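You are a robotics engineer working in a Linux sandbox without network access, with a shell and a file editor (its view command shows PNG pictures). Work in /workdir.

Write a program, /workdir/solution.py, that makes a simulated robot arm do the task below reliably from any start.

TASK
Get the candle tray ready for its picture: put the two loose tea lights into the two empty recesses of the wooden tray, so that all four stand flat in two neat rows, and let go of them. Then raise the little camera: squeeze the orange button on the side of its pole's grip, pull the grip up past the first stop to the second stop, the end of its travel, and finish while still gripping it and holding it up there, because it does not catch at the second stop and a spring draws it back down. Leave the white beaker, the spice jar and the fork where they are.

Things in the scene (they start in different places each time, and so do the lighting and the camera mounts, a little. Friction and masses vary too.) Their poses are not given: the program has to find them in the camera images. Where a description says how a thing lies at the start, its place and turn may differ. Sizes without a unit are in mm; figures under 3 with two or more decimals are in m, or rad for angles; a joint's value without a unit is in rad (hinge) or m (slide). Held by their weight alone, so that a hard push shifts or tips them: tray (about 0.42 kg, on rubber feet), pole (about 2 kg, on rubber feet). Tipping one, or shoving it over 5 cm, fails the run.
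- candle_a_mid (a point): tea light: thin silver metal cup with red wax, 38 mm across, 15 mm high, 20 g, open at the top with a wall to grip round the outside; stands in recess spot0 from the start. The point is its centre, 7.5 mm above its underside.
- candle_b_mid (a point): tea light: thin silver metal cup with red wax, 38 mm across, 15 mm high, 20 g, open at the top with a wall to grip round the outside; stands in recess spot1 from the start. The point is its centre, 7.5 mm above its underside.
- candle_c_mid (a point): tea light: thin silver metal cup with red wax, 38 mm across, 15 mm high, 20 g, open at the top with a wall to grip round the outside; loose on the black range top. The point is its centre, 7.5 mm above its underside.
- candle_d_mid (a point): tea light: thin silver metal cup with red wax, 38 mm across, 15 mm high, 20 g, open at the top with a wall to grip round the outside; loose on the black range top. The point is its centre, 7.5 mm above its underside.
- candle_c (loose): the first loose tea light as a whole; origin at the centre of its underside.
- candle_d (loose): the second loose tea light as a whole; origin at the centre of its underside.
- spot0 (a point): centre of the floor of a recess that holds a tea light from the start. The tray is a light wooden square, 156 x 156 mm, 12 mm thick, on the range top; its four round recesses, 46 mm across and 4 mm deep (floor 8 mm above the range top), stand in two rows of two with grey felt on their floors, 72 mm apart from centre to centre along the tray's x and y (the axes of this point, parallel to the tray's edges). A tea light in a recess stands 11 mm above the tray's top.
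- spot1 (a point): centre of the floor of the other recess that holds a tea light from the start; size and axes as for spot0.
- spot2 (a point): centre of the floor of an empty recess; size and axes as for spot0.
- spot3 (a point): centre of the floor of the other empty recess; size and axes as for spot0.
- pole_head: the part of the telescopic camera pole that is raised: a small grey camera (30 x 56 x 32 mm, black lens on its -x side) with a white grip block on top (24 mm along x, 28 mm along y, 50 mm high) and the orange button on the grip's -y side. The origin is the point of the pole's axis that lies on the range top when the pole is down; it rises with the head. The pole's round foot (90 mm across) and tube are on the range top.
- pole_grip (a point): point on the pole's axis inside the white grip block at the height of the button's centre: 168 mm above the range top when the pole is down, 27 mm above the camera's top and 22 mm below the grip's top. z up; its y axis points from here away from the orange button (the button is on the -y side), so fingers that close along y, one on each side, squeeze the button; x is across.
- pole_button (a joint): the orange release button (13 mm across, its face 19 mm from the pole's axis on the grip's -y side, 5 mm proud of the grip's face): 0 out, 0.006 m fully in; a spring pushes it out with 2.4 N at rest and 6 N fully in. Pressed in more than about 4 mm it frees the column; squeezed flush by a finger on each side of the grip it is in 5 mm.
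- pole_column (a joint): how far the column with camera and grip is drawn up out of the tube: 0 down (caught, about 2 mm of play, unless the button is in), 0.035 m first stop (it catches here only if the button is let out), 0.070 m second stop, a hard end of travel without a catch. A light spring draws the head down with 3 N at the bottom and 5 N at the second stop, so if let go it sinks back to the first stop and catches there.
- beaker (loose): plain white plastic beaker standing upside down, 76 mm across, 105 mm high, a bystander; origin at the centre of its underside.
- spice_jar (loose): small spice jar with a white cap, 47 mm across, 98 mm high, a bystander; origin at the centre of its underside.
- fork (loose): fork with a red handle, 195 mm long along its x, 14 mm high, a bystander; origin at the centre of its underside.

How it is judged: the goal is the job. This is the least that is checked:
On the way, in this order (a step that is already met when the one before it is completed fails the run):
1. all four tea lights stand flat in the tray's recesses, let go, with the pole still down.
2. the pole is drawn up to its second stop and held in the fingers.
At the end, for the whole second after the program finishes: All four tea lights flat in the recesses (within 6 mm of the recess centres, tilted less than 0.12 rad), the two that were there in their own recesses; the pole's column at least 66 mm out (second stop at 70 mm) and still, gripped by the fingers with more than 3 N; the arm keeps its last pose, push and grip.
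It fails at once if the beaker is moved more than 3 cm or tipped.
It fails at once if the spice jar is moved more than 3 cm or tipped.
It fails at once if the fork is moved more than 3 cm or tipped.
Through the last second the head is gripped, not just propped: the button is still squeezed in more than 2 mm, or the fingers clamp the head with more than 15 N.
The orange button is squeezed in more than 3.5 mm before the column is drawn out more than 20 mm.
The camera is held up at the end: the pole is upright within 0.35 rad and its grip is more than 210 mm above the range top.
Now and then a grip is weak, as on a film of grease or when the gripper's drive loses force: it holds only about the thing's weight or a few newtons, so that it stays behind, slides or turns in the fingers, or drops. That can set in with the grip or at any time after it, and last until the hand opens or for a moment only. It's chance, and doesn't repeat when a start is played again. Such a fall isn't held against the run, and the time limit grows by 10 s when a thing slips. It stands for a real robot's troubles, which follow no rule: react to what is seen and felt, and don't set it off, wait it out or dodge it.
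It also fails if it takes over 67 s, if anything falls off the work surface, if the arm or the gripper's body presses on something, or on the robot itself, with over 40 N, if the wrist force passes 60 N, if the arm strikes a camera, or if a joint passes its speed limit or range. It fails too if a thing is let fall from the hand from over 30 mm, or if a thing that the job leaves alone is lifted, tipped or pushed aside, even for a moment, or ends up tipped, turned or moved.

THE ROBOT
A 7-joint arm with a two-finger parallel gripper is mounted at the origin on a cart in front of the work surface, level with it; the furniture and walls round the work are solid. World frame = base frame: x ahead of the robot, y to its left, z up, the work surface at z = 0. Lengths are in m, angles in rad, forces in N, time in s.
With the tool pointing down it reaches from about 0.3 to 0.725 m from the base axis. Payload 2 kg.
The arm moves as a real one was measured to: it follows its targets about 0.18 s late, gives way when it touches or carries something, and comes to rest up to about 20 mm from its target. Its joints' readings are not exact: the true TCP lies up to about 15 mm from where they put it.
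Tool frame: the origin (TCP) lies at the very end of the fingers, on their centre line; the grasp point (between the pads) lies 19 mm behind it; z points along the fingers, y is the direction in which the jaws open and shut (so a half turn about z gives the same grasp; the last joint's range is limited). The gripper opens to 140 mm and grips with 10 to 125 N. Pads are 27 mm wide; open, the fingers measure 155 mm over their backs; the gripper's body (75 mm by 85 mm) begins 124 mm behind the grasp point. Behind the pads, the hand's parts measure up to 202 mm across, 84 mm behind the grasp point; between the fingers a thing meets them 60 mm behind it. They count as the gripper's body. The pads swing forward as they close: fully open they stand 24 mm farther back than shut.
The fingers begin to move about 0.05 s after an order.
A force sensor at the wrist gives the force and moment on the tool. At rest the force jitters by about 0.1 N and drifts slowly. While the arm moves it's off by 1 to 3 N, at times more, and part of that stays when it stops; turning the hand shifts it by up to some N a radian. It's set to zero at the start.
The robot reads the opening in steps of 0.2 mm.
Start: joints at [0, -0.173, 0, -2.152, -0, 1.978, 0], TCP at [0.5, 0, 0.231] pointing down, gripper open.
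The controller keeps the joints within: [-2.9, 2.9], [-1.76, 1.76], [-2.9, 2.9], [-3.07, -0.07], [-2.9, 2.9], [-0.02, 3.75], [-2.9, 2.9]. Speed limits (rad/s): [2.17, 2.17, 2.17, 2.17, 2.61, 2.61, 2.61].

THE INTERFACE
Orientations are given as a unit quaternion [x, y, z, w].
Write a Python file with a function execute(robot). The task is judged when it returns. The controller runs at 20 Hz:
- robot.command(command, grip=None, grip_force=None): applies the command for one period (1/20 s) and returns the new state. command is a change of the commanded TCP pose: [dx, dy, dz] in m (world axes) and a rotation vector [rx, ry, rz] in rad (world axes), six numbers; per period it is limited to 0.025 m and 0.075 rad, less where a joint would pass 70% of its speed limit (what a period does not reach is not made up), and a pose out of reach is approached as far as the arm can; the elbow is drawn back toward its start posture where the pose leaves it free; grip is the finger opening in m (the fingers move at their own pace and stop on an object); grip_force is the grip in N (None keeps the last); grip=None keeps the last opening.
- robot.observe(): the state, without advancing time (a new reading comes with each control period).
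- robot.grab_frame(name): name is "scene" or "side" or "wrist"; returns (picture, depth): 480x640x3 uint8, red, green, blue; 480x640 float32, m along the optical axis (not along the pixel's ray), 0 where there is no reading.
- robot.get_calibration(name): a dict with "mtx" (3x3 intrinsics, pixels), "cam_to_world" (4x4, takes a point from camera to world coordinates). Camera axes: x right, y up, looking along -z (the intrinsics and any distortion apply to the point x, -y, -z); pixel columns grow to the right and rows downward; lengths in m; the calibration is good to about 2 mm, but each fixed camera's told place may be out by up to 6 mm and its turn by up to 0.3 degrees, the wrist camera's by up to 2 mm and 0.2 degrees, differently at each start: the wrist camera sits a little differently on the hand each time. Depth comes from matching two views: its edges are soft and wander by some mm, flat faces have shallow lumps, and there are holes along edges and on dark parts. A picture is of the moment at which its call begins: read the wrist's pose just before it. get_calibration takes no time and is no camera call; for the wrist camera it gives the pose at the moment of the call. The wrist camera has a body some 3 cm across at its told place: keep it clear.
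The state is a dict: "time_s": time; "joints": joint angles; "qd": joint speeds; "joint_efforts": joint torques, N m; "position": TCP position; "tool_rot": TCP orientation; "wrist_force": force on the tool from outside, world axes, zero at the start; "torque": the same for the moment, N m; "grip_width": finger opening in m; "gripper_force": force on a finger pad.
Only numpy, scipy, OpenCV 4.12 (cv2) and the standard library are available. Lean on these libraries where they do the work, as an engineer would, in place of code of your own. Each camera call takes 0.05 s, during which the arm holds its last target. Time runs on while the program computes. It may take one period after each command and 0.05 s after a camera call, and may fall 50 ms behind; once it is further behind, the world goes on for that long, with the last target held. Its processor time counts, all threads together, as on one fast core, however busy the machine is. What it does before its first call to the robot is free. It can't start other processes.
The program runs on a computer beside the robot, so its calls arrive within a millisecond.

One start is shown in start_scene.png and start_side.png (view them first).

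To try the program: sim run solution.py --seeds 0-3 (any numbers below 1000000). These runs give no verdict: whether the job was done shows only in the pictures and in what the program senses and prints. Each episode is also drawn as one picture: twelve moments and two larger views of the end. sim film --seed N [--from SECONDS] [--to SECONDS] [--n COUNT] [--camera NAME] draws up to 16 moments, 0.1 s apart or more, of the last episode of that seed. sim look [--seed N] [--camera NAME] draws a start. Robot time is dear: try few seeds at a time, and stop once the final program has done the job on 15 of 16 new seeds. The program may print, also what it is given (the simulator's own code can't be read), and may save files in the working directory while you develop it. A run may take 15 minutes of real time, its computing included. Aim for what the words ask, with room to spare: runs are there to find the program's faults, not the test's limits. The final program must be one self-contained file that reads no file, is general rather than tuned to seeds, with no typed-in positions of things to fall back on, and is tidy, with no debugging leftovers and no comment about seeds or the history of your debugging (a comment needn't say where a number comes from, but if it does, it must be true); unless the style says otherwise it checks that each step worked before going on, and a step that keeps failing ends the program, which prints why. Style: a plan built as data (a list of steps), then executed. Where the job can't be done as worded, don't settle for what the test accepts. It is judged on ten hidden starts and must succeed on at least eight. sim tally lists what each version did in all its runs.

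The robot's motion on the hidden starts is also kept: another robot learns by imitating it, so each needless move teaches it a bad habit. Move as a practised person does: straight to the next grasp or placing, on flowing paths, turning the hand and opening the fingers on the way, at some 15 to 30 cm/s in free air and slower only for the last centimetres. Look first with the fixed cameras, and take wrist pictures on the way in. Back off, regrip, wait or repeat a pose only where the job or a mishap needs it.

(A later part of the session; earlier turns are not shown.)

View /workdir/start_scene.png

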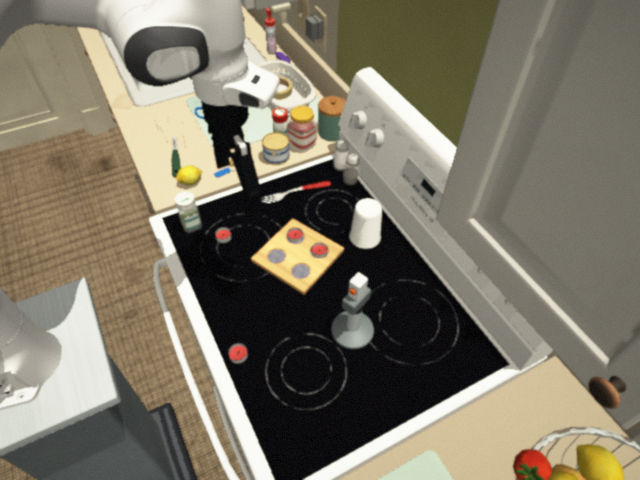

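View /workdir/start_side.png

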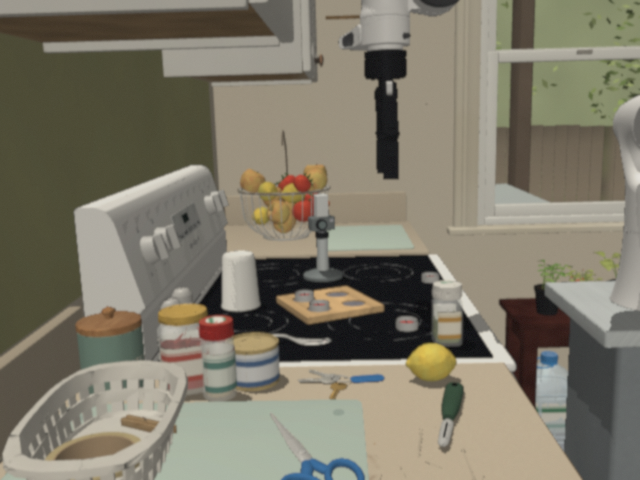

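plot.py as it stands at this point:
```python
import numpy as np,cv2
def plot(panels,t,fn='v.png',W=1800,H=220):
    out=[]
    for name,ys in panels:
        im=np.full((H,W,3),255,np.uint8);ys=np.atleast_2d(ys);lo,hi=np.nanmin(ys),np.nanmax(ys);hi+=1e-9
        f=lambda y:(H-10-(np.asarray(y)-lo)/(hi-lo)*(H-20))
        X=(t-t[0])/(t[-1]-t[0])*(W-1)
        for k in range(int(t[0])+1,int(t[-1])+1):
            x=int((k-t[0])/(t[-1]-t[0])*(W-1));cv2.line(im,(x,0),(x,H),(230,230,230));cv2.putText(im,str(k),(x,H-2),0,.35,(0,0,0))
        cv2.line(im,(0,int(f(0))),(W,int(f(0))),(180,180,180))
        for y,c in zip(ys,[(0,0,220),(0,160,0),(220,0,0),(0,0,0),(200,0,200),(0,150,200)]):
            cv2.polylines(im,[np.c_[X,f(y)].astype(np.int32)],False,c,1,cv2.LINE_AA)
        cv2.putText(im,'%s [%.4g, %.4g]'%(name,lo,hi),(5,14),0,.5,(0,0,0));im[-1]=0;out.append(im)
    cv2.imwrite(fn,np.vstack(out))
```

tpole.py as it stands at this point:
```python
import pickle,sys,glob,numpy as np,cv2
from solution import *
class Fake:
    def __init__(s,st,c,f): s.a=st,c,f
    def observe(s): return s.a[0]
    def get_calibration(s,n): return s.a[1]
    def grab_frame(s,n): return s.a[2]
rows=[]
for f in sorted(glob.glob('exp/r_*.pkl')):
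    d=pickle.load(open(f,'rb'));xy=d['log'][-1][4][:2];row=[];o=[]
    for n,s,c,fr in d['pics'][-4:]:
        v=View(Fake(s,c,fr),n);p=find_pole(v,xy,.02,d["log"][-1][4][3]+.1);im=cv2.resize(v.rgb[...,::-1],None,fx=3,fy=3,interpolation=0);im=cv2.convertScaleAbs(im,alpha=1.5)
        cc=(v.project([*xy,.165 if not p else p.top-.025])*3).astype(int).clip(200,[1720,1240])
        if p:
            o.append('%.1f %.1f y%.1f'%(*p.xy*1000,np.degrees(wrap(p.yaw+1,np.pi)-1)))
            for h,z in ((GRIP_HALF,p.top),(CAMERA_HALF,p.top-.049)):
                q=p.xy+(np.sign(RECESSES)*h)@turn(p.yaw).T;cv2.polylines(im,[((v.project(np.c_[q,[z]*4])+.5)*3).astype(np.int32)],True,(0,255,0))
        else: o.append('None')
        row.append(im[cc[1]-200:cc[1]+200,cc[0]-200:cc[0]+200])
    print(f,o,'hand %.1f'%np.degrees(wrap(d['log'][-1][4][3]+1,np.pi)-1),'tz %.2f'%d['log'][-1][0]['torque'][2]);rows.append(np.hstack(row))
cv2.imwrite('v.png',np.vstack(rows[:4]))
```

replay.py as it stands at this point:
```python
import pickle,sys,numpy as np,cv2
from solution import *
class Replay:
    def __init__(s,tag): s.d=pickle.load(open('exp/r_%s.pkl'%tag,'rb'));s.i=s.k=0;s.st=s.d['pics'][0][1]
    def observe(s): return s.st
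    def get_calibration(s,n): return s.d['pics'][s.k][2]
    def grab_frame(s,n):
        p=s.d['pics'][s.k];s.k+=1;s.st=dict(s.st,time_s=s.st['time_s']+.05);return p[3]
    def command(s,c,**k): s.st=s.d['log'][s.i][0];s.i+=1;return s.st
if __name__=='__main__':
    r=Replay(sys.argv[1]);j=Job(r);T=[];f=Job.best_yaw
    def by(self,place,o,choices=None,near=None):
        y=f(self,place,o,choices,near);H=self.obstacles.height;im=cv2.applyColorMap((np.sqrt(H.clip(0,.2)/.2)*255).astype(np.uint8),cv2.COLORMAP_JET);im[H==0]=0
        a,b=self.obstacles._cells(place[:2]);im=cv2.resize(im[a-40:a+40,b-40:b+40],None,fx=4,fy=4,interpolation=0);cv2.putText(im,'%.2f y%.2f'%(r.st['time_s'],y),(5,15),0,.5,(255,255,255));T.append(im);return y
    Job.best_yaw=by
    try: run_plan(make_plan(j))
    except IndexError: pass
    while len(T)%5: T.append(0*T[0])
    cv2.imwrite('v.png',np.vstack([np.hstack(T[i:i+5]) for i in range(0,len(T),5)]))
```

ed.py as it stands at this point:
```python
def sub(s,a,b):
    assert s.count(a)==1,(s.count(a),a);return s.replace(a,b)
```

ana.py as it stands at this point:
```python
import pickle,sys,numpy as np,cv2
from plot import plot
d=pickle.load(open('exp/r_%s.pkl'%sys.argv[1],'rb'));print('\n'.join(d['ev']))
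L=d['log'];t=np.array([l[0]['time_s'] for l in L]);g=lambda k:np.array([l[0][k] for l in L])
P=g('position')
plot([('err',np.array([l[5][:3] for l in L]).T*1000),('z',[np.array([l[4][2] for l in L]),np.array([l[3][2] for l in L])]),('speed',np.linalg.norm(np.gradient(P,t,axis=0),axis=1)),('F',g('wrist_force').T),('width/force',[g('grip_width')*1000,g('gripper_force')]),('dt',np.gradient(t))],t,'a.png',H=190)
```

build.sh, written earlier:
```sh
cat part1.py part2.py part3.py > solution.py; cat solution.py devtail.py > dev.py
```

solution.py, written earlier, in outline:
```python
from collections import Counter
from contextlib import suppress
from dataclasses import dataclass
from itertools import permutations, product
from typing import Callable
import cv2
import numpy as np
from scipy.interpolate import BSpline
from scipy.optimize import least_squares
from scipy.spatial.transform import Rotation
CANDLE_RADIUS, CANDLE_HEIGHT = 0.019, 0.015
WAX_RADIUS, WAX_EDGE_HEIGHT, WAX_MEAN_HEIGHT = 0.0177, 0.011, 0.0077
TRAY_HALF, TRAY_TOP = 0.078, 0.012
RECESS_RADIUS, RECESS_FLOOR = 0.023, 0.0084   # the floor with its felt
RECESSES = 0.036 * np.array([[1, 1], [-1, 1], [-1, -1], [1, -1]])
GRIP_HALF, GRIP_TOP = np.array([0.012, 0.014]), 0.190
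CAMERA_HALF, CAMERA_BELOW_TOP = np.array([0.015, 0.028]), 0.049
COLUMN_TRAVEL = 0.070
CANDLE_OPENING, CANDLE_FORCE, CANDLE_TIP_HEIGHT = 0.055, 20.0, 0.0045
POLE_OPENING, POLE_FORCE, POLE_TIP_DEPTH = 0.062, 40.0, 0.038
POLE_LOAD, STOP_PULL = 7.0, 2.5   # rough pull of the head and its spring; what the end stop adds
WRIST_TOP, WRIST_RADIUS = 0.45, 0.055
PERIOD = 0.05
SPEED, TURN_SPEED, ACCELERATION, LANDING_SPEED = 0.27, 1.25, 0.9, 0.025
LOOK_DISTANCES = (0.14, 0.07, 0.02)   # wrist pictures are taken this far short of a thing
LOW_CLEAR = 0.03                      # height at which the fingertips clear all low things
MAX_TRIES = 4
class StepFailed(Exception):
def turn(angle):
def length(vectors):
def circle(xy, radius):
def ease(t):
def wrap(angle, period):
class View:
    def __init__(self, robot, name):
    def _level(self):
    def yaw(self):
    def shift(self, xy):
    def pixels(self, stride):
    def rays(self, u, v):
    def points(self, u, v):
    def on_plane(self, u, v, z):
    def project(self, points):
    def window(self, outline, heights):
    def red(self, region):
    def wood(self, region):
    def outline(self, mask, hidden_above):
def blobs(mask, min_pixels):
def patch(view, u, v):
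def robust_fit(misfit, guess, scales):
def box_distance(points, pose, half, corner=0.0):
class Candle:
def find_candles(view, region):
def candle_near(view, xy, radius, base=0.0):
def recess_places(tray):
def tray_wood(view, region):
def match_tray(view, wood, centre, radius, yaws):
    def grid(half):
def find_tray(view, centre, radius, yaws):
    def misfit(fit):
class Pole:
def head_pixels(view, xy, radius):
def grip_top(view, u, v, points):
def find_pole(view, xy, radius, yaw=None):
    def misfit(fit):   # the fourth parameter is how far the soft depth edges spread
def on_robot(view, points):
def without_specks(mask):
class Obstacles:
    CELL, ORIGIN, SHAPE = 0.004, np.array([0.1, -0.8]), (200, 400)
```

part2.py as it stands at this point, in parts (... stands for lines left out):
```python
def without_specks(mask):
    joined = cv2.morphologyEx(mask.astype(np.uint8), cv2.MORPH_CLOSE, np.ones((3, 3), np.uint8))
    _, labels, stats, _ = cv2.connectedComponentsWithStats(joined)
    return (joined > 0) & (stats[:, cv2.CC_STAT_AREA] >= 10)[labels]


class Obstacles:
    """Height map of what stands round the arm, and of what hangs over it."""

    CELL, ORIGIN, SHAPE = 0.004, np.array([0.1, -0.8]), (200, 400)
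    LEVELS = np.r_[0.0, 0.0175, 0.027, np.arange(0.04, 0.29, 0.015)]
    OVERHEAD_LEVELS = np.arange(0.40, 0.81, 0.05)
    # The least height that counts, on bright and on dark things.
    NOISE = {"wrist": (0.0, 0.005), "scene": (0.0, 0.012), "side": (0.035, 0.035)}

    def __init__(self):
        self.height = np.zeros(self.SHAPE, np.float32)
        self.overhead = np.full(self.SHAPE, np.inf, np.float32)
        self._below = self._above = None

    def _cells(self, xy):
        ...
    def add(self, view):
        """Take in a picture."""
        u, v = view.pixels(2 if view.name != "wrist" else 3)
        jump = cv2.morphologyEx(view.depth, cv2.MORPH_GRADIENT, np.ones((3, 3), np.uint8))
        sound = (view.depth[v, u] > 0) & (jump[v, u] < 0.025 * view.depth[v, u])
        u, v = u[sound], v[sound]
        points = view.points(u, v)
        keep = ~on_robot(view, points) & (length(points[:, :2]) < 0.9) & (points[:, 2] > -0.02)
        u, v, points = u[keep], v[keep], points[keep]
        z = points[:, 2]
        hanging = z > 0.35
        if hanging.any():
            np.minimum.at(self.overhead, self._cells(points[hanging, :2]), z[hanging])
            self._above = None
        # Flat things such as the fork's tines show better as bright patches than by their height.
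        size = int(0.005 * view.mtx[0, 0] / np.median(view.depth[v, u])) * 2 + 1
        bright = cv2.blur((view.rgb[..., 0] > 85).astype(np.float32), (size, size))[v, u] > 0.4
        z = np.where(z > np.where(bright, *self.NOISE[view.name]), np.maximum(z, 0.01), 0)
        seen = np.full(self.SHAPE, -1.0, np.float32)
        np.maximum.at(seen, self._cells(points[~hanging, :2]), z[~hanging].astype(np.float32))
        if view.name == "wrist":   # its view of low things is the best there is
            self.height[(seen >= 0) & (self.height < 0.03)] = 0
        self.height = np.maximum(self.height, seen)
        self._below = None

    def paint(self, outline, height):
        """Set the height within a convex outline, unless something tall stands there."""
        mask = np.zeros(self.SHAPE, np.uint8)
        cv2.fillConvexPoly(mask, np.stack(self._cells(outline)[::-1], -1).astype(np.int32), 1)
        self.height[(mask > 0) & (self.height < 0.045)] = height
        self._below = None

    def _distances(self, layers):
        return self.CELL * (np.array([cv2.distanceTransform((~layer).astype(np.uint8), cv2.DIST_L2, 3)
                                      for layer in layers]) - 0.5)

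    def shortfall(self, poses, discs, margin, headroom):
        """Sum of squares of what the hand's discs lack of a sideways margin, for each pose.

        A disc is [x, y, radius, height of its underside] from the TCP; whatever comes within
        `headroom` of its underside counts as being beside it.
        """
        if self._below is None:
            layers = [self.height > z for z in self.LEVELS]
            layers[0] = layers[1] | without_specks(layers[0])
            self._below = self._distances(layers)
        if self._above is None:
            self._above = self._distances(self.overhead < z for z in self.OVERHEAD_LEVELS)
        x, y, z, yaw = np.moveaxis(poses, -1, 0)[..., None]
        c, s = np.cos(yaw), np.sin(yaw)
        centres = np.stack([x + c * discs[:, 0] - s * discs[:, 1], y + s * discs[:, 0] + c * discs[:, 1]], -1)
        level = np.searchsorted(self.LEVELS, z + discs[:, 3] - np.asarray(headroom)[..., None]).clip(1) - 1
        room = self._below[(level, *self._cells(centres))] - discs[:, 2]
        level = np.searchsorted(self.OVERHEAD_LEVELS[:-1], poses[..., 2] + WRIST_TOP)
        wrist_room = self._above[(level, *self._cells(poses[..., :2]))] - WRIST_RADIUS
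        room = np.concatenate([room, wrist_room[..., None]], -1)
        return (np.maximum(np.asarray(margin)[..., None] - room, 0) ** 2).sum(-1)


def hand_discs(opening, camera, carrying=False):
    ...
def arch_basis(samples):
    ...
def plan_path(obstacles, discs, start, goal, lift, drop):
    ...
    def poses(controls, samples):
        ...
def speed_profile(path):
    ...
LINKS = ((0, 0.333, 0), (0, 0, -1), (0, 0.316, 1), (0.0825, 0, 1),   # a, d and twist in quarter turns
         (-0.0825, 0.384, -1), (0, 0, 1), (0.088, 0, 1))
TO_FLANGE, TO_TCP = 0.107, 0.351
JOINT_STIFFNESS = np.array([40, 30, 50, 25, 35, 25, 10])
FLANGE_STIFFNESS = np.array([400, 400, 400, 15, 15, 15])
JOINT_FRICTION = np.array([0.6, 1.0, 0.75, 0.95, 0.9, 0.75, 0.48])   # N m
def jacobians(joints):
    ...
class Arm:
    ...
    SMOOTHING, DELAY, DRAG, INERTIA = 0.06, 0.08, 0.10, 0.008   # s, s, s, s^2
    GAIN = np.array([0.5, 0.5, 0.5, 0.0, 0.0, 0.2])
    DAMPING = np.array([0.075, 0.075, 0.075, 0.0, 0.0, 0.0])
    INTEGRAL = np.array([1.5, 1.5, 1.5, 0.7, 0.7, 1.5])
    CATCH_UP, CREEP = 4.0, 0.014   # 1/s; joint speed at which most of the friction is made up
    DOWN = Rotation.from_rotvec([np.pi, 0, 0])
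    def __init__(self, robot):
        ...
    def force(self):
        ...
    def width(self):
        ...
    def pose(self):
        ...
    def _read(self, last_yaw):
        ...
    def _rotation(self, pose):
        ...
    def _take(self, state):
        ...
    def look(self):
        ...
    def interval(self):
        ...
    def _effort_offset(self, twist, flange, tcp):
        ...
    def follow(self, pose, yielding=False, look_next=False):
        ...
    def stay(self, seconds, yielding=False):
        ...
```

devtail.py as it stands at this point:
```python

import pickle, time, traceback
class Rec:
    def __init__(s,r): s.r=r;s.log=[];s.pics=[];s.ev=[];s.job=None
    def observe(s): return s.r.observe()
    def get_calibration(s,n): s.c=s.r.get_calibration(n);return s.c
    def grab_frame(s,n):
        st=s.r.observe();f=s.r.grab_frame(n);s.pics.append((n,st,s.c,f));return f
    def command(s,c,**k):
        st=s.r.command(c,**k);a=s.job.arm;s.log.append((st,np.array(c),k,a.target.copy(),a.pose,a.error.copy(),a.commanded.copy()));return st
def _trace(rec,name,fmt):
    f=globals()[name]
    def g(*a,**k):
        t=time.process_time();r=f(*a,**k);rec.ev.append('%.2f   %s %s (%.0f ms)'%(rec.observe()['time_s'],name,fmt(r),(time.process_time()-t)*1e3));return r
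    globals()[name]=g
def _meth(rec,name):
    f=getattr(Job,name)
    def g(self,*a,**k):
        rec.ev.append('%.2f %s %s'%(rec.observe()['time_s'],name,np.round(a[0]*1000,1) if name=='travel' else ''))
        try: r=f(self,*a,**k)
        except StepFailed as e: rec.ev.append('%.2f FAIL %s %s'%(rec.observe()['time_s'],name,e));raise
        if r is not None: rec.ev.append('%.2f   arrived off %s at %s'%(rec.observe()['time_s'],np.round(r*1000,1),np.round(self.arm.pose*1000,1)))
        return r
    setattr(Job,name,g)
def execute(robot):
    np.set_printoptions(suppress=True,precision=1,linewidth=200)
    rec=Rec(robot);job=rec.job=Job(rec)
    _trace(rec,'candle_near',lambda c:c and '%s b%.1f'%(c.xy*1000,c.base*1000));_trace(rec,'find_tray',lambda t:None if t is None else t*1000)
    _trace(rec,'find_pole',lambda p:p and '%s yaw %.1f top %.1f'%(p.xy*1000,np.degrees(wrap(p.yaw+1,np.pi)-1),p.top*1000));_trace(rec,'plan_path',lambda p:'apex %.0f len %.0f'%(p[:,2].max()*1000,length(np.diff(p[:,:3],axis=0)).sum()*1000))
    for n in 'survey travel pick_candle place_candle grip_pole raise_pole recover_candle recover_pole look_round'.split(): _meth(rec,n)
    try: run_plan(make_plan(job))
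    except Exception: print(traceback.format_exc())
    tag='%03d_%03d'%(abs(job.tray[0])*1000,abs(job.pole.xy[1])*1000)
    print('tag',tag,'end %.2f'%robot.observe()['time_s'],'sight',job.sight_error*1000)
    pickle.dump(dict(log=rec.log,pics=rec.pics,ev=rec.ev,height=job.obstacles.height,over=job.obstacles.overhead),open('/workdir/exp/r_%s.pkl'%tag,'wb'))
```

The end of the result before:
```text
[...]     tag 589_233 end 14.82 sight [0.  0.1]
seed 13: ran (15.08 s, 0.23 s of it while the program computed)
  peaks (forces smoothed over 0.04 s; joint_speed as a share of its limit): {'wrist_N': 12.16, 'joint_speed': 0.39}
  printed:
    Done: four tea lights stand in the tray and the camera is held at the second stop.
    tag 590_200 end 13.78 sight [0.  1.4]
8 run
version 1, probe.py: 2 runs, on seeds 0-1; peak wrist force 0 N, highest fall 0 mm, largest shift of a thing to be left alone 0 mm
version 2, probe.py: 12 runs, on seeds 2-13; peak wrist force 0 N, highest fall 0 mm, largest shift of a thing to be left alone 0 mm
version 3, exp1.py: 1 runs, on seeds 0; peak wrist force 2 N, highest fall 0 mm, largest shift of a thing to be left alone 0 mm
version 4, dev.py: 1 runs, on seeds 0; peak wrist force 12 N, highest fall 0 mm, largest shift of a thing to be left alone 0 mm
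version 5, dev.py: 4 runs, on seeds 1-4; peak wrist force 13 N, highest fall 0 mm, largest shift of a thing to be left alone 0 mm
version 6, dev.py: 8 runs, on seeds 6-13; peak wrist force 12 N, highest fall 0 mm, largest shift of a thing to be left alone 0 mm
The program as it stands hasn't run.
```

```bash
cd /workdir; cat > summ.py <<'E'
import pickle,glob,sys,re,numpy as np,cv2
from solution import *
from plot import plot
np.set_printoptions(suppress=True,precision=1,linewidth=200)
ims=[]
for f in sorted(glob.glob('exp/r_*.pkl')):
    d=pickle.load(open(f,'rb'));L=d['log'];t=np.array([l[0]['time_s'] for l in L]);g=lambda k:np.array([l[0][k] for l in L])
    dt=np.diff(t);ms=[int(m) for e in d['ev'][4:] for m in re.findall(r'\((\d+) ms',e)]
    # seated offsets
    off=[];tray=None
    for e in d['ev']:
        m=re.search(r'find_tray \[(.*)\]',e)
        if m: tray=np.array(m[1].split(),float)/1000
        m=re.search(r'candle_near \[(.*)\] b(8\.\d|7\.\d|9\.\d)',e)
        if m: off.append(round(length(recess_places(tray)*1000-np.array(m[1].split(),float)).min(),1))
    w=g('grip_width');gf=g('gripper_force');held=(w<.0385)
    print(f[6:-4],'t0 %.2f'%t[0],'long dt',[(round(a,2),round(b,2)) for a,b in zip(t[1:][dt>.11].tolist(),dt[dt>.11].tolist())],'max ms',max(ms),'seat',np.array(off),'weak ticks',int((gf[held]<15).sum()),'Fend',g('wrist_force')[-1,2].round(1),d['ev'][-1][:40])
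    plot([(f,[np.linalg.norm(np.gradient(g('position'),t,axis=0),axis=1),np.array([l[4][2] for l in L]),np.array([l[4][3] for l in L])*.1])],t,'a.png',H=200);ims.append(cv2.imread('a.png'))
cv2.imwrite('a.png',np.vstack(ims[:9]))
E
python3 summ.py; python3 - <<'E'
import pickle
print('\n'.join(pickle.load(open('/workdir/exp/r_590_207.pkl','rb'))['ev']))
E
```

View /workdir/a.png

```text
528_272 t0 0.38 long dt [] max ms 32 seat [0.8 0.4] weak ticks 4 Fend -11.2 12.03 raise_pole 
553_287 t0 0.38 long dt [(1.39, 0.17), (5.84, 0.15)] max ms 41 seat [0.4 0.8] weak ticks 4 Fend -10.6 12.34 raise_pole 
570_247 t0 0.38 long dt [] max ms 38 seat [0.8 0.9] weak ticks 4 Fend -11.8 12.07 raise_pole 
589_233 t0 0.42 long dt [(5.77, 0.15)] max ms 36 seat [0.6 0.8] weak ticks 4 Fend -11.0 13.12 raise_pole 
590_200 t0 0.43 long dt [] max ms 31 seat [1.2 0.4] weak ticks 4 Fend -10.8 12.08 raise_pole 
590_207 t0 0.91 long dt [(2.41, 0.15), (2.66, 0.15), (7.76, 0.15)] max ms 38 seat [1.1 1. ] weak ticks 4 Fend -10.5 14.26 raise_pole 
625_204 t0 0.43 long dt [(1.36, 0.23), (6.51, 0.15)] max ms 46 seat [0.4 0.6] weak ticks 4 Fend -12.2 13.71 raise_pole 
636_229 t0 0.73 long dt [] max ms 37 seat [0.9 0.9] weak ticks 4 Fend -10.4 12.08 raise_pole 
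0.00 survey 
0.58   find_tray [ 588.1   55.8 1226.5] (131 ms)
0.58   find_tray [ 589.    38.8 1203.3] (27 ms)
0.81   find_pole [ 622.5 -211.4] yaw -52.7 top 190.0 (12 ms)
0.81 pick_candle 
0.86 travel [ 559.9 -394.1    4.5   -0. ]
0.86   plan_path apex 230 len 476 (6 ms)
2.31   candle_near [ 554.4 -389.4] b0.1 (13 ms)
2.56   candle_near [ 553.7 -389.4] b0.1 (11 ms)
2.81   candle_near [ 552.8 -389.3] b0.1 (12 ms)
3.36   arrived off [ 0.  -0.3  0.5 -0.1] at [ 552.8 -389.6    5.1   -0.1]
3.66 place_candle 
3.66 travel [542.5  18.1  12.1  -0. ]
3.66   plan_path apex 66 len 481 (5 ms)
5.26   candle_near [ 511.3 -119.6] b61.7 (9 ms)
5.26   find_tray [ 587.2   42.6 1218.3] (28 ms)
5.51   candle_near [520.  -52.3] b60.9 (11 ms)
5.51   find_tray [ 588.5   42.7 1215.1] (30 ms)
5.81   candle_near [534.4   6.6] b43.0 (16 ms)
5.81   find_tray [ 589.8   42.4 1214.7] (38 ms)
6.31   arrived off [-1.5 -1.   0.7  0.1] at [541.1  19.4  11.6   0.1]
6.51   candle_near [542.7  20.4] b8.4 (12 ms)
6.51 pick_candle 
6.51 travel [402.8 196.1   4.7  -0. ]
6.51   plan_path apex 74 len 301 (6 ms)
7.41   candle_near [403.2 199.6] b-0.0 (11 ms)
7.66   candle_near [403.3 201. ] b-0.1 (11 ms)
7.91   candle_near [403.6 202.8] b-0.1 (11 ms)
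8.51   arrived off [ 0.4 -2.1  1.5 -0.8] at [404.  200.    6.   -0.8]
8.81 place_candle 
8.81 travel [568.6  88.7  12.1  -0. ]
8.81   plan_path apex 66 len 290 (5 ms)
9.71   candle_near [442.4 127.3] b52.1 (13 ms)
9.71   find_tray [ 591.3   44.7 1219.7] (27 ms)
9.96   candle_near [494.4  94.9] b66.5 (13 ms)
9.96   find_tray [ 590.8   43.7 1221. ] (24 ms)
10.26   candle_near [552.3  89.5] b44.4 (12 ms)
10.26   find_tray [ 590.9   42.3 1213.4] (26 ms)
10.81   arrived off [ 0.2  0.8  0.8 -2.8] at [569.6  88.6  12.8  -2.8]
11.01   candle_near [570.2  89.5] b8.4 (12 ms)
11.01 grip_pole 
11.01 travel [ 621.8 -211.9  152.  -920.5]
11.01   plan_path apex 239 len 469 (4 ms)
12.61   find_pole None (22 ms)
12.91   find_pole [ 616.9 -207.7] yaw -58.5 top 190.8 (14 ms)
13.11   find_pole [ 616.9 -207.5] yaw -59.7 top 190.9 (20 ms)
13.91   arrived off [0.4 0.1 1.4 1.7] at [  616.7  -207.8   154.3 -1040.8]
14.26 raise_pole
```

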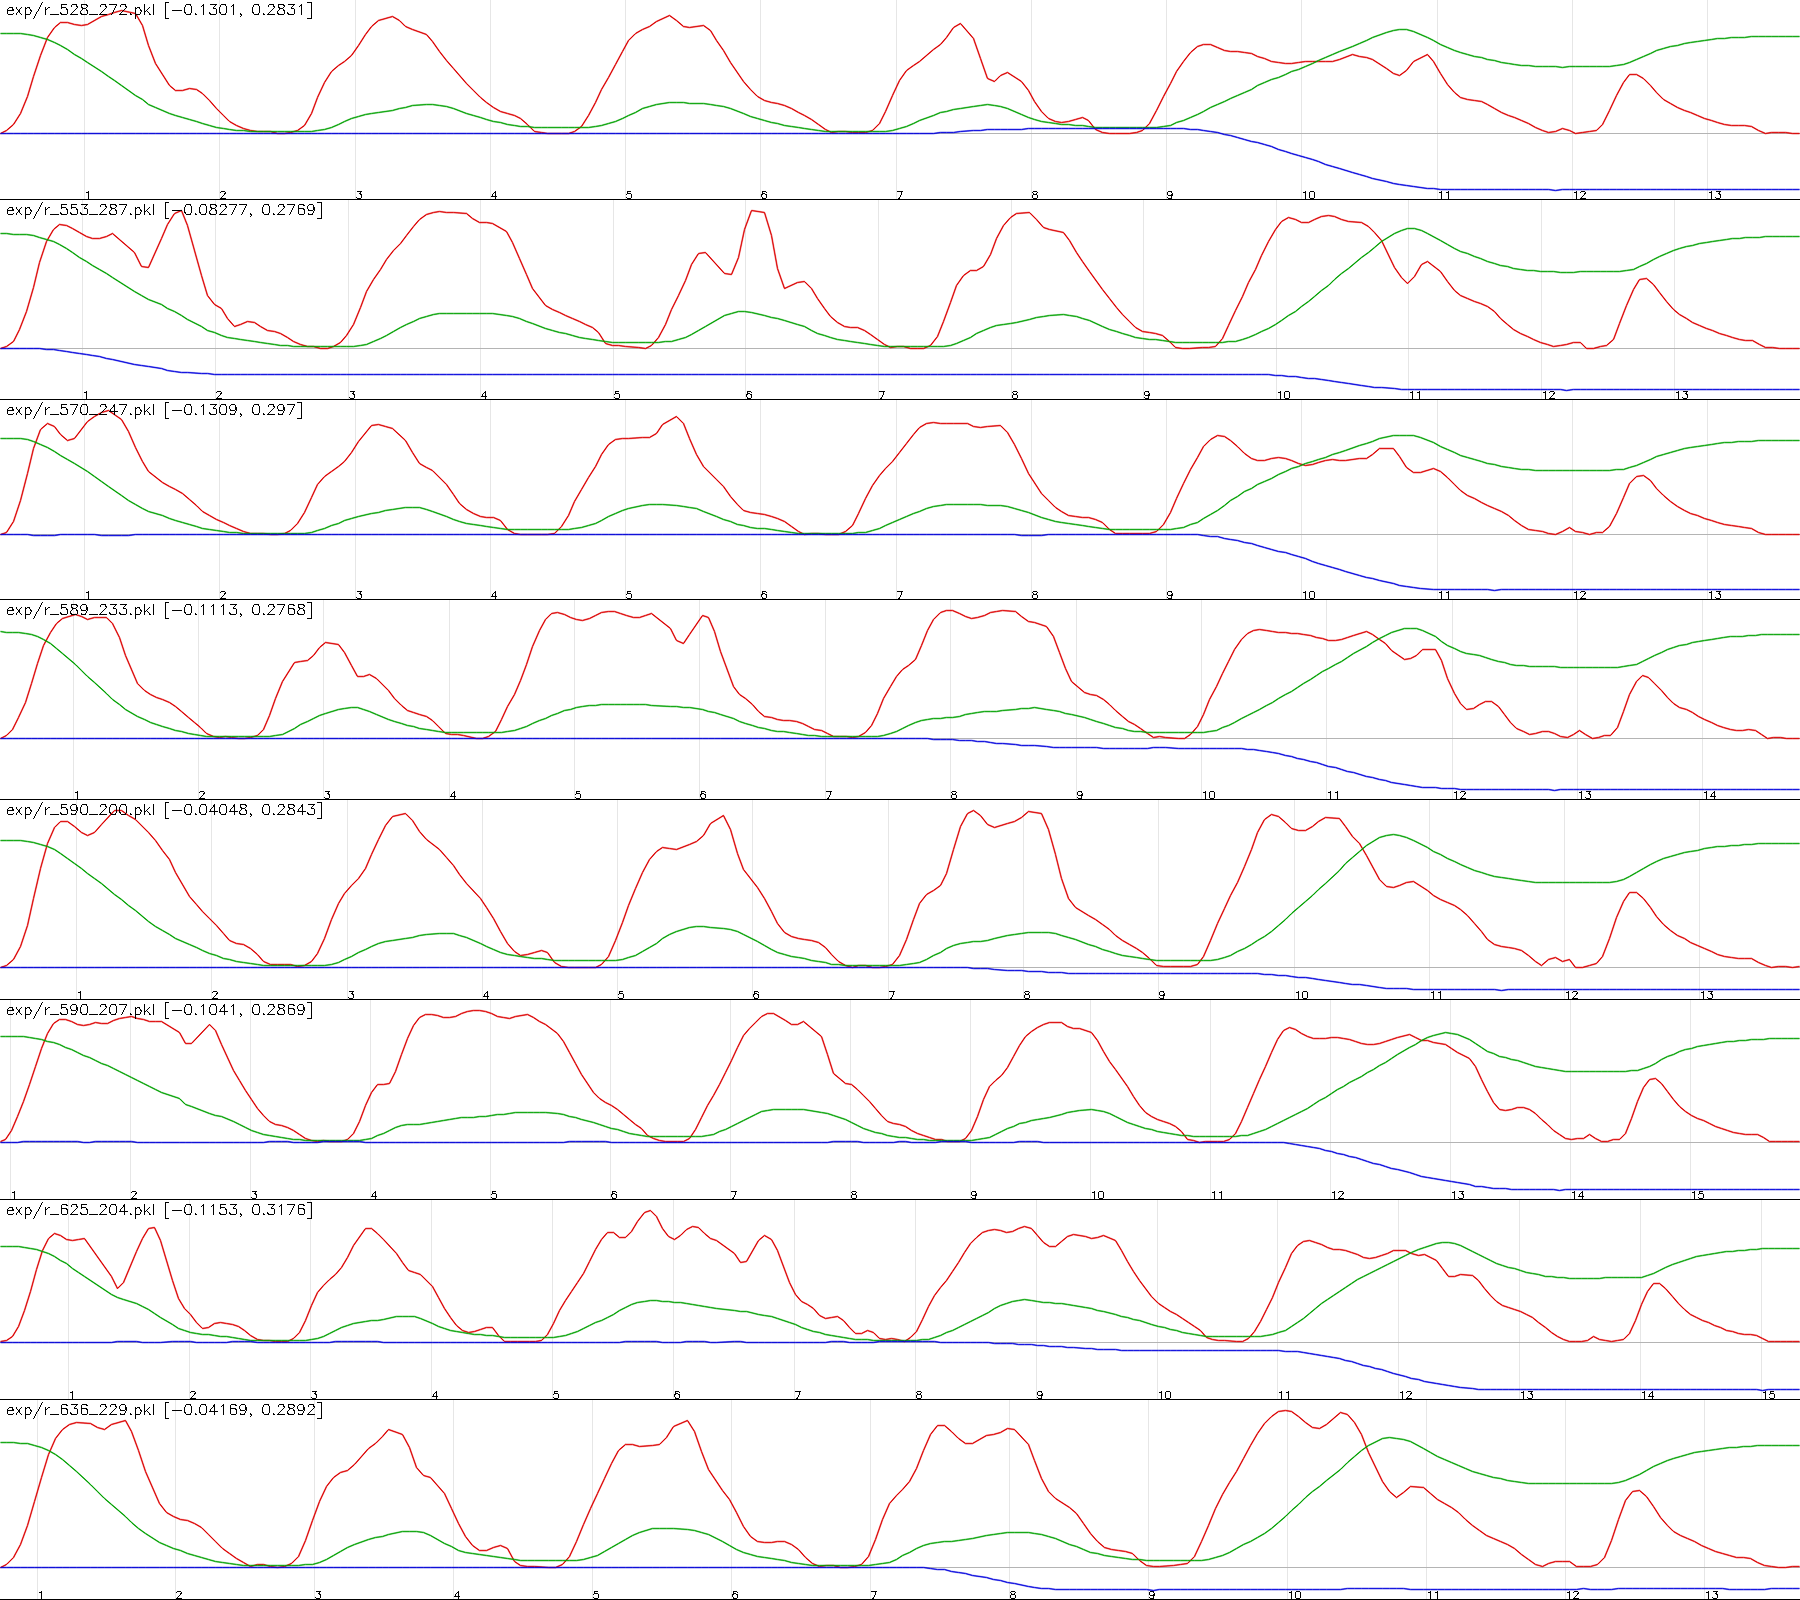

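```bash
cd /workdir; sed -i 's/rows\[:4\]/[rows[i] for i in (1,3,5,7)]/' tpole.py; python3 tpole.py; cat > prof.py <<'E'
from replay import *
import cProfile,pstats
r=Replay('625_204');j=Job(r);j.survey()
p=cProfile.Profile();p.enable()
try: run_plan(make_plan(j))
except IndexError: pass
p.disable();pstats.Stats(p).sort_stats('cumtime').print_stats(38)
E
python3 prof.py | cut -c1-150 | tail -42
```

View /workdir/v.png

```text
exp/r_528_272.pkl ['599.2 -272.1 y-73.3', '598.7 -272.8 y-74.5', '597.8 -272.6 y-74.6', '598.3 -272.7 y-73.3'] hand -74.5 tz -0.14
exp/r_553_287.pkl ['532.4 -286.0 y-48.0', '531.5 -286.8 y-46.9', '531.0 -287.2 y-47.5', '530.7 -287.2 y-46.5'] hand -47.3 tz -0.01
exp/r_570_247.pkl ['None', '488.9 -246.7 y-75.4', '488.1 -247.6 y-74.9', '487.9 -246.7 y-73.3'] hand -74.9 tz -0.00
exp/r_589_233.pkl ['665.7 -233.4 y-62.4', '664.6 -233.8 y-62.5', '664.6 -233.8 y-63.8', '665.0 -233.0 y-61.8'] hand -63.5 tz -0.08
exp/r_590_200.pkl ['637.9 -198.9 y-23.4', '637.3 -200.7 y-22.9', '637.6 -200.6 y-23.2', '637.5 -200.9 y-21.9'] hand -22.9 tz -0.11
exp/r_590_207.pkl ['None', '616.9 -207.7 y-58.5', '616.9 -207.5 y-59.7', '617.2 -207.5 y-57.5'] hand -59.3 tz -0.02
exp/r_625_204.pkl ['None', '489.5 -205.1 y-66.3', '489.4 -204.7 y-65.9', '489.1 -204.5 y-65.1'] hand -66.0 tz -0.09
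exp/r_636_229.pkl ['None', '555.5 -229.2 y-23.6', '555.5 -229.2 y-22.9', '553.8 -228.0 y-10.8'] hand -22.8 tz -0.04

   ncalls  tottime  percall  cumtime  percall filename:lineno(function)
        1    0.000    0.000    0.717    0.717 /workdir/solution.py:1073(run_plan)
        3    0.000    0.000    0.481    0.160 /workdir/solution.py:885(pick_candle)
        4    0.007    0.002    0.473    0.118 /workdir/solution.py:790(travel)
      210    0.025    0.000    0.200    0.001 /workdir/solution.py:626(follow)
        2    0.000    0.000    0.169    0.085 /workdir/solution.py:959(recover_candle)
        2    0.000    0.000    0.155    0.077 /workdir/solution.py:758(look_round)
       14    0.000    0.000    0.154    0.011 /workdir/solution.py:903(look)
       54    0.028    0.001    0.154    0.003 /workdir/solution.py:435(shortfall)
       18    0.002    0.000    0.135    0.008 /workdir/solution.py:219(find_candles)
        6    0.000    0.000    0.123    0.021 /workdir/solution.py:896(grasp)
        7    0.001    0.000    0.118    0.017 /workdir/solution.py:770(best_yaw)
        7    0.023    0.003    0.102    0.015 /workdir/solution.py:431(_distances)
       11    0.000    0.000    0.086    0.008 /workdir/solution.py:197(robust_fit)
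      210    0.022    0.000    0.073    0.000 /workdir/solution.py:542(jacobians)
        2    0.000    0.000    0.070    0.035 /workdir/solution.py:289(find_tray)
       14    0.000    0.000    0.070    0.005 /workdir/solution.py:245(candle_near)
        2    0.000    0.000    0.069    0.035 /workdir/solution.py:730(candles_in)
        1    0.000    0.000    0.067    0.067 /workdir/solution.py:924(place_candle)
      129    0.065    0.001    0.065    0.001 {distanceTransform}
        4    0.007    0.002    0.064    0.016 /workdir/solution.py:474(plan_path)
       19    0.001    0.000    0.062    0.003 /workdir/solution.py:81(__init__)
       18    0.018    0.001    0.061    0.003 /workdir/solution.py:94(_level)
       17    0.000    0.000    0.057    0.003 /workdir/solution.py:609(look)
       18    0.030    0.002    0.051    0.003 /workdir/solution.py:151(red)
      210    0.007    0.000    0.041    0.000 /workdir/solution.py:619(_effort_offset)
     1641    0.003    0.000    0.034    0.000 /workdir/solution.py:58(length)
     4056    0.033    0.000    0.033    0.000 {method 'reduce' of 'numpy.ufunc' objects}
```

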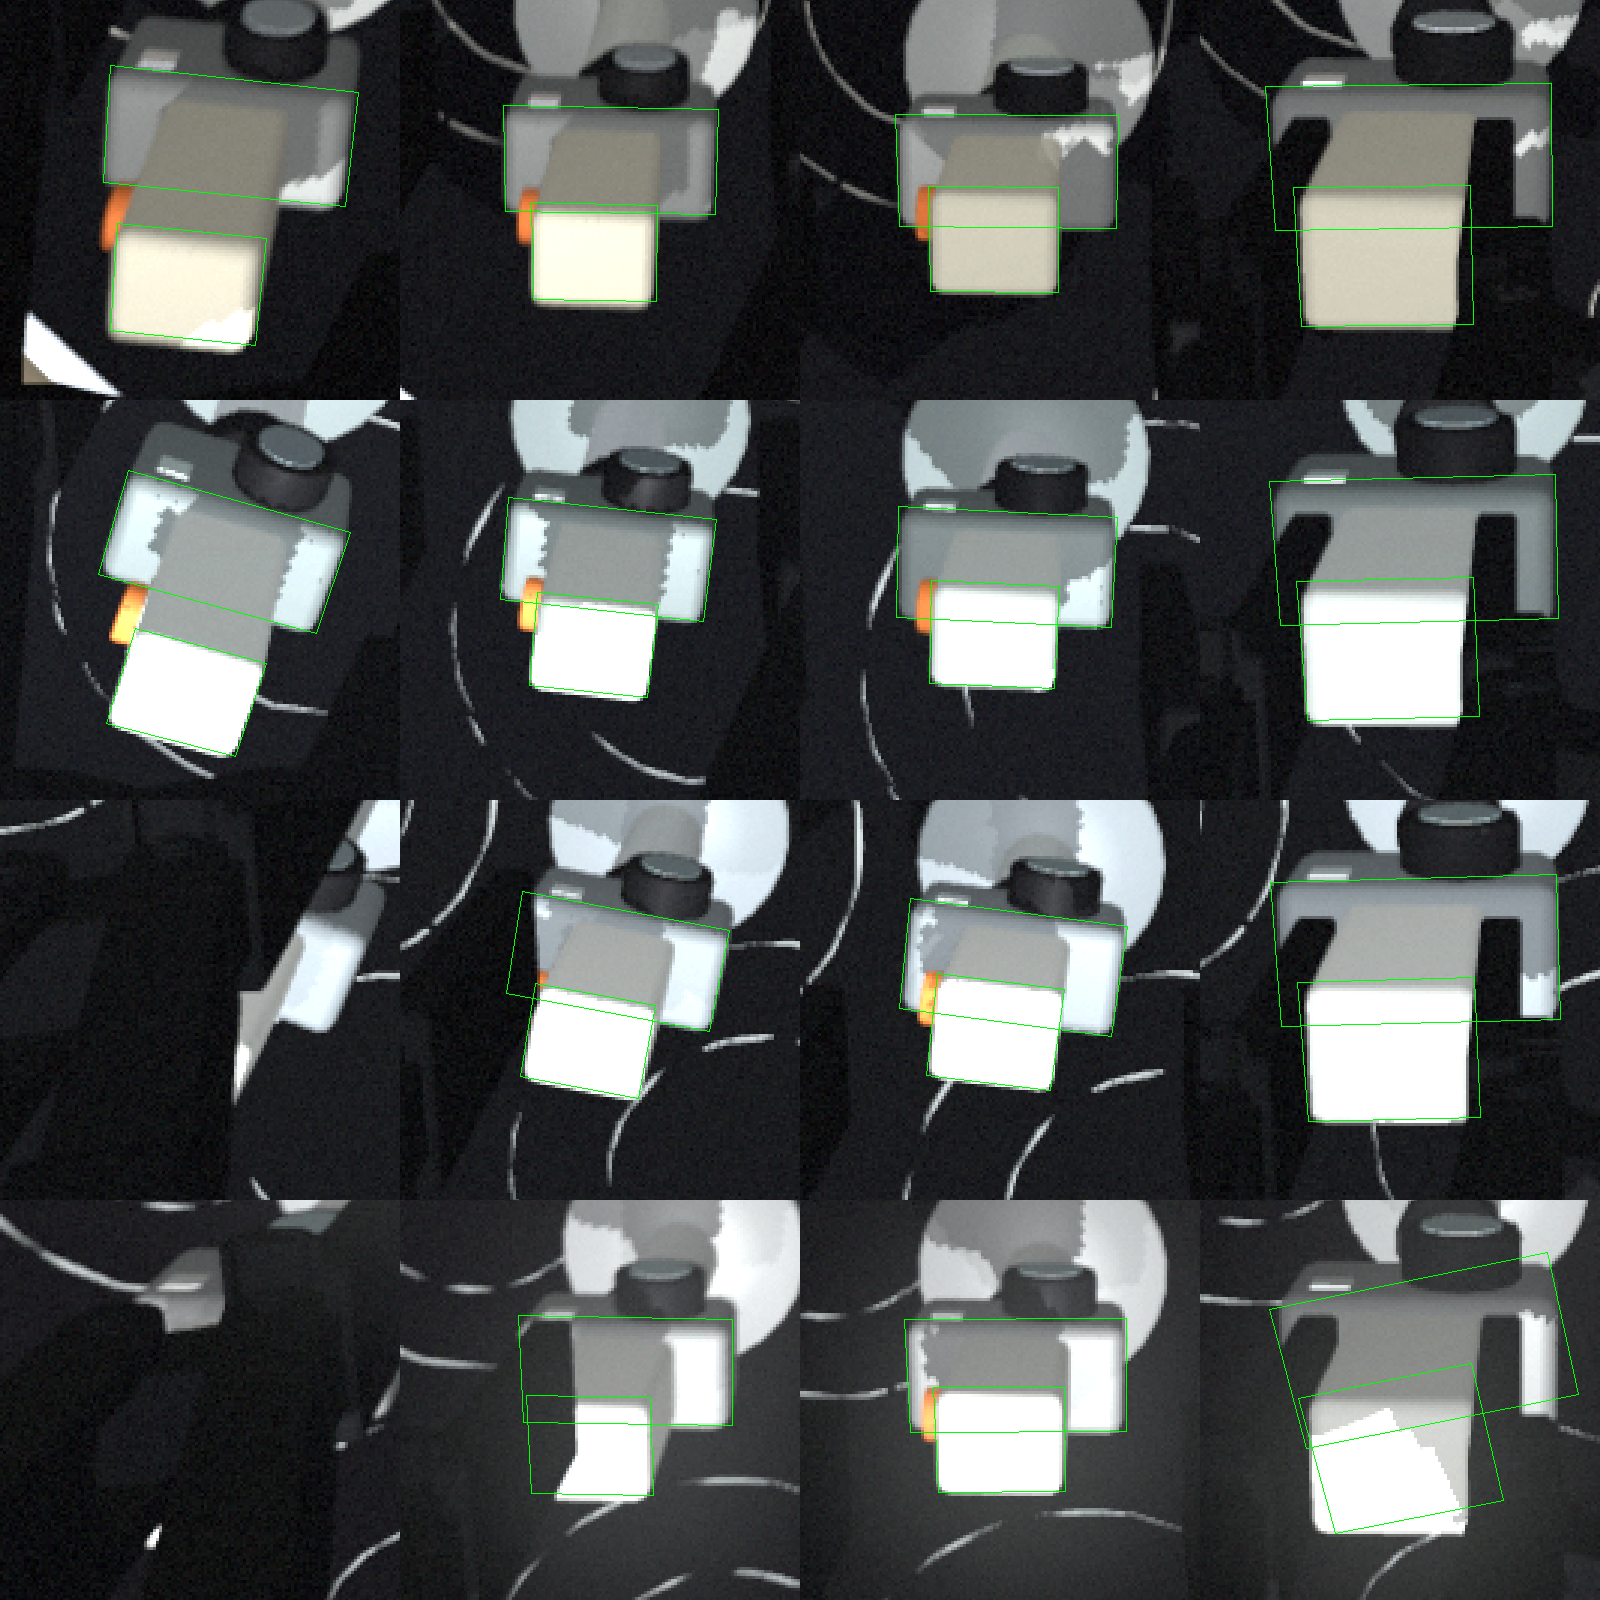

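```bash
cd /workdir; python3 - <<'E'
from ed import sub
s=open('part2.py').read()
a=s.index("    def _distances(");b=s.index("    def shortfall(")
s=s[:a]+'''    def _room(self, levels, xy, overhead=False):
        """Sideways distance from places to whatever reaches past the level given for each."""
        rows, columns = self._cells(xy)
        room = np.empty(levels.shape)
        for level in np.unique(levels):
            if (level, overhead) not in self._distances:
                if overhead:
                    blocked = self.overhead < self.OVERHEAD_LEVELS[level]
                else:
                    blocked = self.height > self.LEVELS[max(level, 1)]
                    if level == 0:
                        blocked |= without_specks(self.height > 0)
                self._distances[level, overhead] = cv2.distanceTransform(np.uint8(~blocked), cv2.DIST_L2, 3)
            chosen = levels == level
            room[chosen] = self._distances[level, overhead][rows[chosen], columns[chosen]]
        return self.CELL * (room - 0.5)

'''+s[b:]
a=s.index("        if self._below is None:");b=s.index("        x, y, z, yaw = np.moveaxis")
s=s[:a]+s[b:]
s=sub(s,"self._below[(level, *self._cells(centres))]","self._room(level, centres)")
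s=sub(s,"self._above[(level, *self._cells(poses[..., :2]))]","self._room(level, poses[..., :2], overhead=True)")
s=sub(s,"        self._below = self._above = None\n","        self._distances = {}\n")
s=sub(s,'''        if hanging.any():
            np.minimum.at(self.overhead, self._cells(points[hanging, :2]), z[hanging])
            self._above = None
''','''        np.minimum.at(self.overhead, self._cells(points[hanging, :2]), z[hanging].astype(np.float32))
''')
s=s.replace("self._below = None","self._distances.clear()")
s=sub(s,"np.array([0.1, -0.8]), (200, 400)","np.array([0.2, -0.7]), (175, 350)")
s=sub(s,"& (length(points[:, :2]) < 0.9) &","& (length(points[:, :2]) < 0.9) & (points[:, 0] > self.ORIGIN[0]) &")
open('part2.py','w').write(s)
E
cat > fault.py <<'E'
import sys
kind=sys.argv[1]
s=open('dev.py').read()
s=s.replace("        st=s.r.command(c,**k);","        k=inject(s,k);st=s.r.command(c,**k);")
s+='''
KIND=%r
_n={'grips':0,'left':0,'fired':set(),'was':False}
def inject(s,k):
    j=s.job;a=j.arm;k=dict(k);held=j.recess is not None
    if held and not _n['was']: _n['grips']+=1;_n['from']=a.pose
    _n['was']=held
    def fire(name,n,w):
        if name not in _n['fired']: _n['fired'].add(name);_n['left']=n;_n['w']=w;s.ev.append('%%.2f INJECT %%s'%%(a.state['time_s'],name))
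    if held:
        togo=length(a.pose[:2]-recess_places(j.tray)[j.recess]);gone=length(a.pose[:2]-_n['from'][:2]);g=_n['grips']
        if KIND=='A':
            if g==1: fire('stay',10,.040)
            if g==3 and gone>.04: fire('mid',4,.041)
        if KIND=='B':
            if g==1 and togo<.05: fire('ontray',4,.041)
            if g==3 and togo<.012: fire('near',4,.041)
        if KIND=='C':
            if g==1 and togo<.085: fire('edge',4,.041)
            if g==3 and togo<.025: fire('rim',4,.041)
    if j.on_pole:
        up=a.pose[2]-.152
        if KIND=='A': fire('pole start',12,.0292)
        if KIND=='B' and up>.045: fire('pole mid',3,.031)
        if KIND=='C' and up>.066: fire('pole top',8,.0292)
    if _n['left']>0:
        _n['left']-=1;k['grip']=max(k['grip'],_n['w'])
    return k
'''%kind
open('devf.py','w').write(s)
E
sh build.sh; python3 replay.py 528_272; rm exp/r_*; for k in A:0 B:3 C:5; do python3 fault.py ${k%:*}; sim run devf.py --seeds ${k#*:}; done; for f in exp/r_*; do t=${f#exp/r_}; python3 ana.py ${t%.pkl} | grep -v "find_tray\|plan_path"; cp a.png a_${t%.pkl}.png; done
```

```text
Failed to set the first tea light in its recess: the tea light slipped out of the fingers.
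Failed to pick up the first tea light: the hand could not line up.
Failed to pick up the second tea light: the hand ran into something.
seed 0: stopped at 21.79 s: the program stopped with an error, or used up its computing time (21.79 s, 0.14 s of it while the program computed)
  peaks (forces smoothed over 0.04 s; joint_speed as a share of its limit): {'wrist_N': 12.06, 'joint_speed': 0.49}
  printed:
    Traceback (most recent call last):
      File "/workdir/devf.py", line 1131, in execute
        pickle.dump(dict(log=rec.log,pics=rec.pics,ev=rec.ev,height=job.obstacles.height,over=job.obstacles.overhead),open('/workdir/exp/r_%s.pkl'%tag,'wb'))
        ~~~~~~~~~~~^^^^^^^^^^^^^^^^^^^^^^^^^^^^^^^^^^^^^^^^^^^^^^^^^^^^^^^^^^^^^^^^^^^^^^^^^^^^^^^^^^^^^^^^^^^^^^^^^^^^^^^^^^^^^^^^^^^^^^^^^^^^^^^^^^^^^^^^^^
    OSError: [Errno 27] File too large
    Failed to set the first tea light in its recess: the tea light slipped out of the fingers.
    Failed to set the second tea light in its recess: the tea light slipped out of the fingers.
    Failed to draw the pole up to its second stop: the fingers have too little force on the grip.
    Done: four tea lights stand in the tray and the camera is held at the second stop.
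    tag 578_279 end 21.79 sight [0.  0.7]
seed 0 drawn, picture: /workdir/pics/film_29_0.png
1 run
seed 3: ran (21.23 s, 0.18 s of it while the program computed)
  peaks (forces smoothed over 0.04 s; joint_speed as a share of its limit): {'wrist_N': 12.53, 'joint_speed': 0.33}
  printed:
    Failed to set the first tea light in its recess: the tea light slipped out of the fingers.
    Failed to draw the pole up to its second stop: the fingers are 30.8 mm apart, not squeezing the button.
    Done: four tea lights stand in the tray and the camera is held at the second stop.
    tag 553_253 end 19.88 sight [0.  0.4]
seed 3 drawn, picture: /workdir/pics/film_30_3.png
1 run
seed 5: ran (12.73 s, 0.18 s of it while the program computed)
  peaks (forces smoothed over 0.04 s; joint_speed as a share of its limit): {'wrist_N': 22.25, 'joint_speed': 0.34}
  printed:
    Failed to set the first tea light in its recess: the tea light slipped out of the fingers.
    Failed to set the first tea light in its recess: the hand ran into something.
    Failed to set the first tea light in its recess: the hand ran into something.
    Failed to set the first tea light in its recess: the hand ran into something.
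    Giving up: could not set the first tea light in its recess in 4 tries.
    tag 486_312 end 11.38 sight [0.  0.5]
seed 5 drawn, picture: /workdir/pics/film_31_5.png
1 run
0.00 survey 
0.28   find_pole [ 552.5 -312.6] yaw -54.4 top 189.9 (11 ms)
0.28 pick_candle 
0.28 travel [ 543.7 -199.4    4.7 -837.7]
1.32   candle_near None (5 ms)
1.62   candle_near [ 544.6 -196.4] b0.0 (11 ms)
1.88   candle_near [ 544.3 -195.9] b0.1 (11 ms)
2.42   arrived off [-0.6 -0.8  0.3  2.5] at [ 543.7 -196.7    4.9 -835.2]
2.73 place_candle 
2.73 travel [ 454.2   81.6   12.1 -837.7]
3.88   candle_near [502.3 -49.1] b55.3 (11 ms)
4.12   candle_near [480.3  17.3] b60.1 (11 ms)
4.12 INJECT edge
4.42   candle_near [462.4  66.3] b12.9 (9 ms)
4.47 FAIL travel the tea light slipped out of the fingers
4.47 FAIL place_candle the tea light slipped out of the fingers
4.47 recover_candle 
4.88 look_round 
4.97 pick_candle 
4.97 travel [ 544.1  178.3    4.5 -836.9]
5.47   candle_near [544.  177.2] b-0.1 (12 ms)
5.78   candle_near [545.1 177. ] b-0.1 (11 ms)
6.03   candle_near [545.9 177.2] b-0.0 (11 ms)
6.58   arrived off [-0.5 -0.2  1.2  0.2] at [ 545.9  177.4    5.7 -836.7]
6.88 place_candle 
6.88 travel [  456.1    86.5    12.1 -1360.5]
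7.72   candle_near [527.5 157.5] b65.1 (15 ms)
7.97   candle_near [496.9 121.7] b66.4 (21 ms)
8.32   candle_near [459.8  86.3] b49.0 (16 ms)
8.53 FAIL travel the hand ran into something
8.53 FAIL place_candle the hand ran into something
8.53 recover_candle 
8.78 place_candle 
8.78 travel [  456.6    86.1    12.1 -1357.7]
9.03   candle_near [454.7  88.3] b25.9 (10 ms)
9.43   candle_near [458.6  87.5] b47.3 (13 ms)
10.07 FAIL travel the hand ran into something
10.07 FAIL place_candle the hand ran into something
10.07 recover_candle 
10.32 place_candle 
10.32 travel [  456.6    86.2    12.1 -1357.6]
10.57   candle_near [456.2  89.1] b24.9 (14 ms)
10.97   candle_near [459.3  87.2] b43.9 (12 ms)
11.12 FAIL travel the hand ran into something
11.12 FAIL place_candle the hand ran into something
11.12 recover_candle 
0.00 survey 
0.28   find_pole [ 583.7 -258.4] yaw -56.6 top 188.6 (17 ms)
0.28 pick_candle 
0.28 travel [482.2 137.5   4.6  -0. ]
0.98   candle_near [482.6 139.4] b0.0 (10 ms)
1.23   candle_near [482.6 141. ] b-0.1 (11 ms)
1.53   candle_near [483.2 142.8] b-0.1 (10 ms)
2.03   arrived off [-1.  -0.   0.6  0.5] at [482.2 142.8   5.1   0.5]
2.33 place_candle 
2.33 travel [509.3 -55.1  12.1  -0. ]
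3.13   candle_near [492.8  84.4] b45.9 (7 ms)
3.38   candle_near [498.9  20.2] b56.7 (15 ms)
3.43 INJECT ontray
3.73   candle_near [508.7 -34.4] b12.0 (11 ms)
3.78 FAIL travel the tea light slipped out of the fingers
3.78 FAIL place_candle the tea light slipped out of the fingers
3.78 recover_candle 
4.18 look_round 
4.28 pick_candle 
4.28 travel [508.6 -36.9  17.3  -0.2]
4.53   candle_near [508.7 -34. ] b12.2 (13 ms)
4.98   candle_near [508.7 -34.4] b12.4 (15 ms)
5.58   arrived off [-0.5  0.1 -0.2  1.5] at [508.1 -37.3  16.7   1.3]
5.88 place_candle 
5.88 travel [509.8 -51.   12.1  -0.2]
6.13   candle_near [509.6 -36.7] b13.1 (12 ms)
6.68   candle_near [509.3 -50.7] b44.4 (9 ms)
7.33   arrived off [-0.2  0.2  0.9  1.2] at [508.1 -51.3  12.2   1.1]
7.53   candle_near [509.7 -50.9] b8.4 (21 ms)
7.53 pick_candle 
7.53 travel [ 511.8 -372.2    5.1   -0.2]
8.78   candle_near [ 507.7 -364.8] b0.1 (11 ms)
9.03   candle_near [ 506.7 -365.6] b0.0 (12 ms)
9.33   candle_near [ 505.2 -366. ] b0.1 (12 ms)
9.93   arrived off [-0.7  0.7  1.1 -1.5] at [ 504.5 -365.6    5.8   -1.7]
10.23 place_candle 
10.23 travel [ 531.3 -119.9   12.1   -0.2]
11.28   candle_near [ 483.7 -246.9] b55.7 (14 ms)
11.53   candle_near [ 493.8 -181.1] b61.8 (10 ms)
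11.83   candle_near [ 517.7 -130.4] b46.1 (10 ms)
11.88 INJECT near
12.18   arrived off [-1.2 -1.8  8.  -0.7] at [ 526.9 -122.6   19.9   -0.9]
12.38   candle_near [ 529.9 -122.2] b8.4 (11 ms)
12.38 grip_pole 
12.38 travel [ 583.4 -258.6  150.6 -987.9]
13.63   find_pole [ 578.2 -253.4] yaw -57.0 top 190.7 (22 ms)
13.88   find_pole [ 578.3 -253.5] yaw -57.1 top 190.6 (18 ms)
14.28   find_pole [ 578.  -253.5] yaw -57.6 top 190.6 (19 ms)
15.08   arrived off [ 0.1 -0.2  1.2  2.6] at [  577.7  -254.    153.8 -1002.7]
15.43 raise_pole 
16.08 INJECT pole mid
16.18 FAIL raise_pole the fingers are 30.8 mm apart, not squeezing the button
16.18 recover_pole 
16.93   find_pole [ 578.  -253.7] yaw -57.3 top 224.0 (26 ms)
16.93 grip_pole 
16.93 travel [ 577.6 -254.   186.  -999.5]
17.03   find_pole [ 577.8 -253.7] yaw -56.6 top 224.0 (24 ms)
17.83   arrived off [ 0.3  0.1  1.4 -4.7] at [ 577.8 -253.8  187.5 -992.8]
18.18 raise_pole 
Traceback (most recent call last):
  File "/workdir/ana.py", line 3, in <module>
    d=pickle.load(open('exp/r_%s.pkl'%sys.argv[1],'rb'));print('\n'.join(d['ev']))
_pickle.UnpicklingError: pickle data was truncated
```

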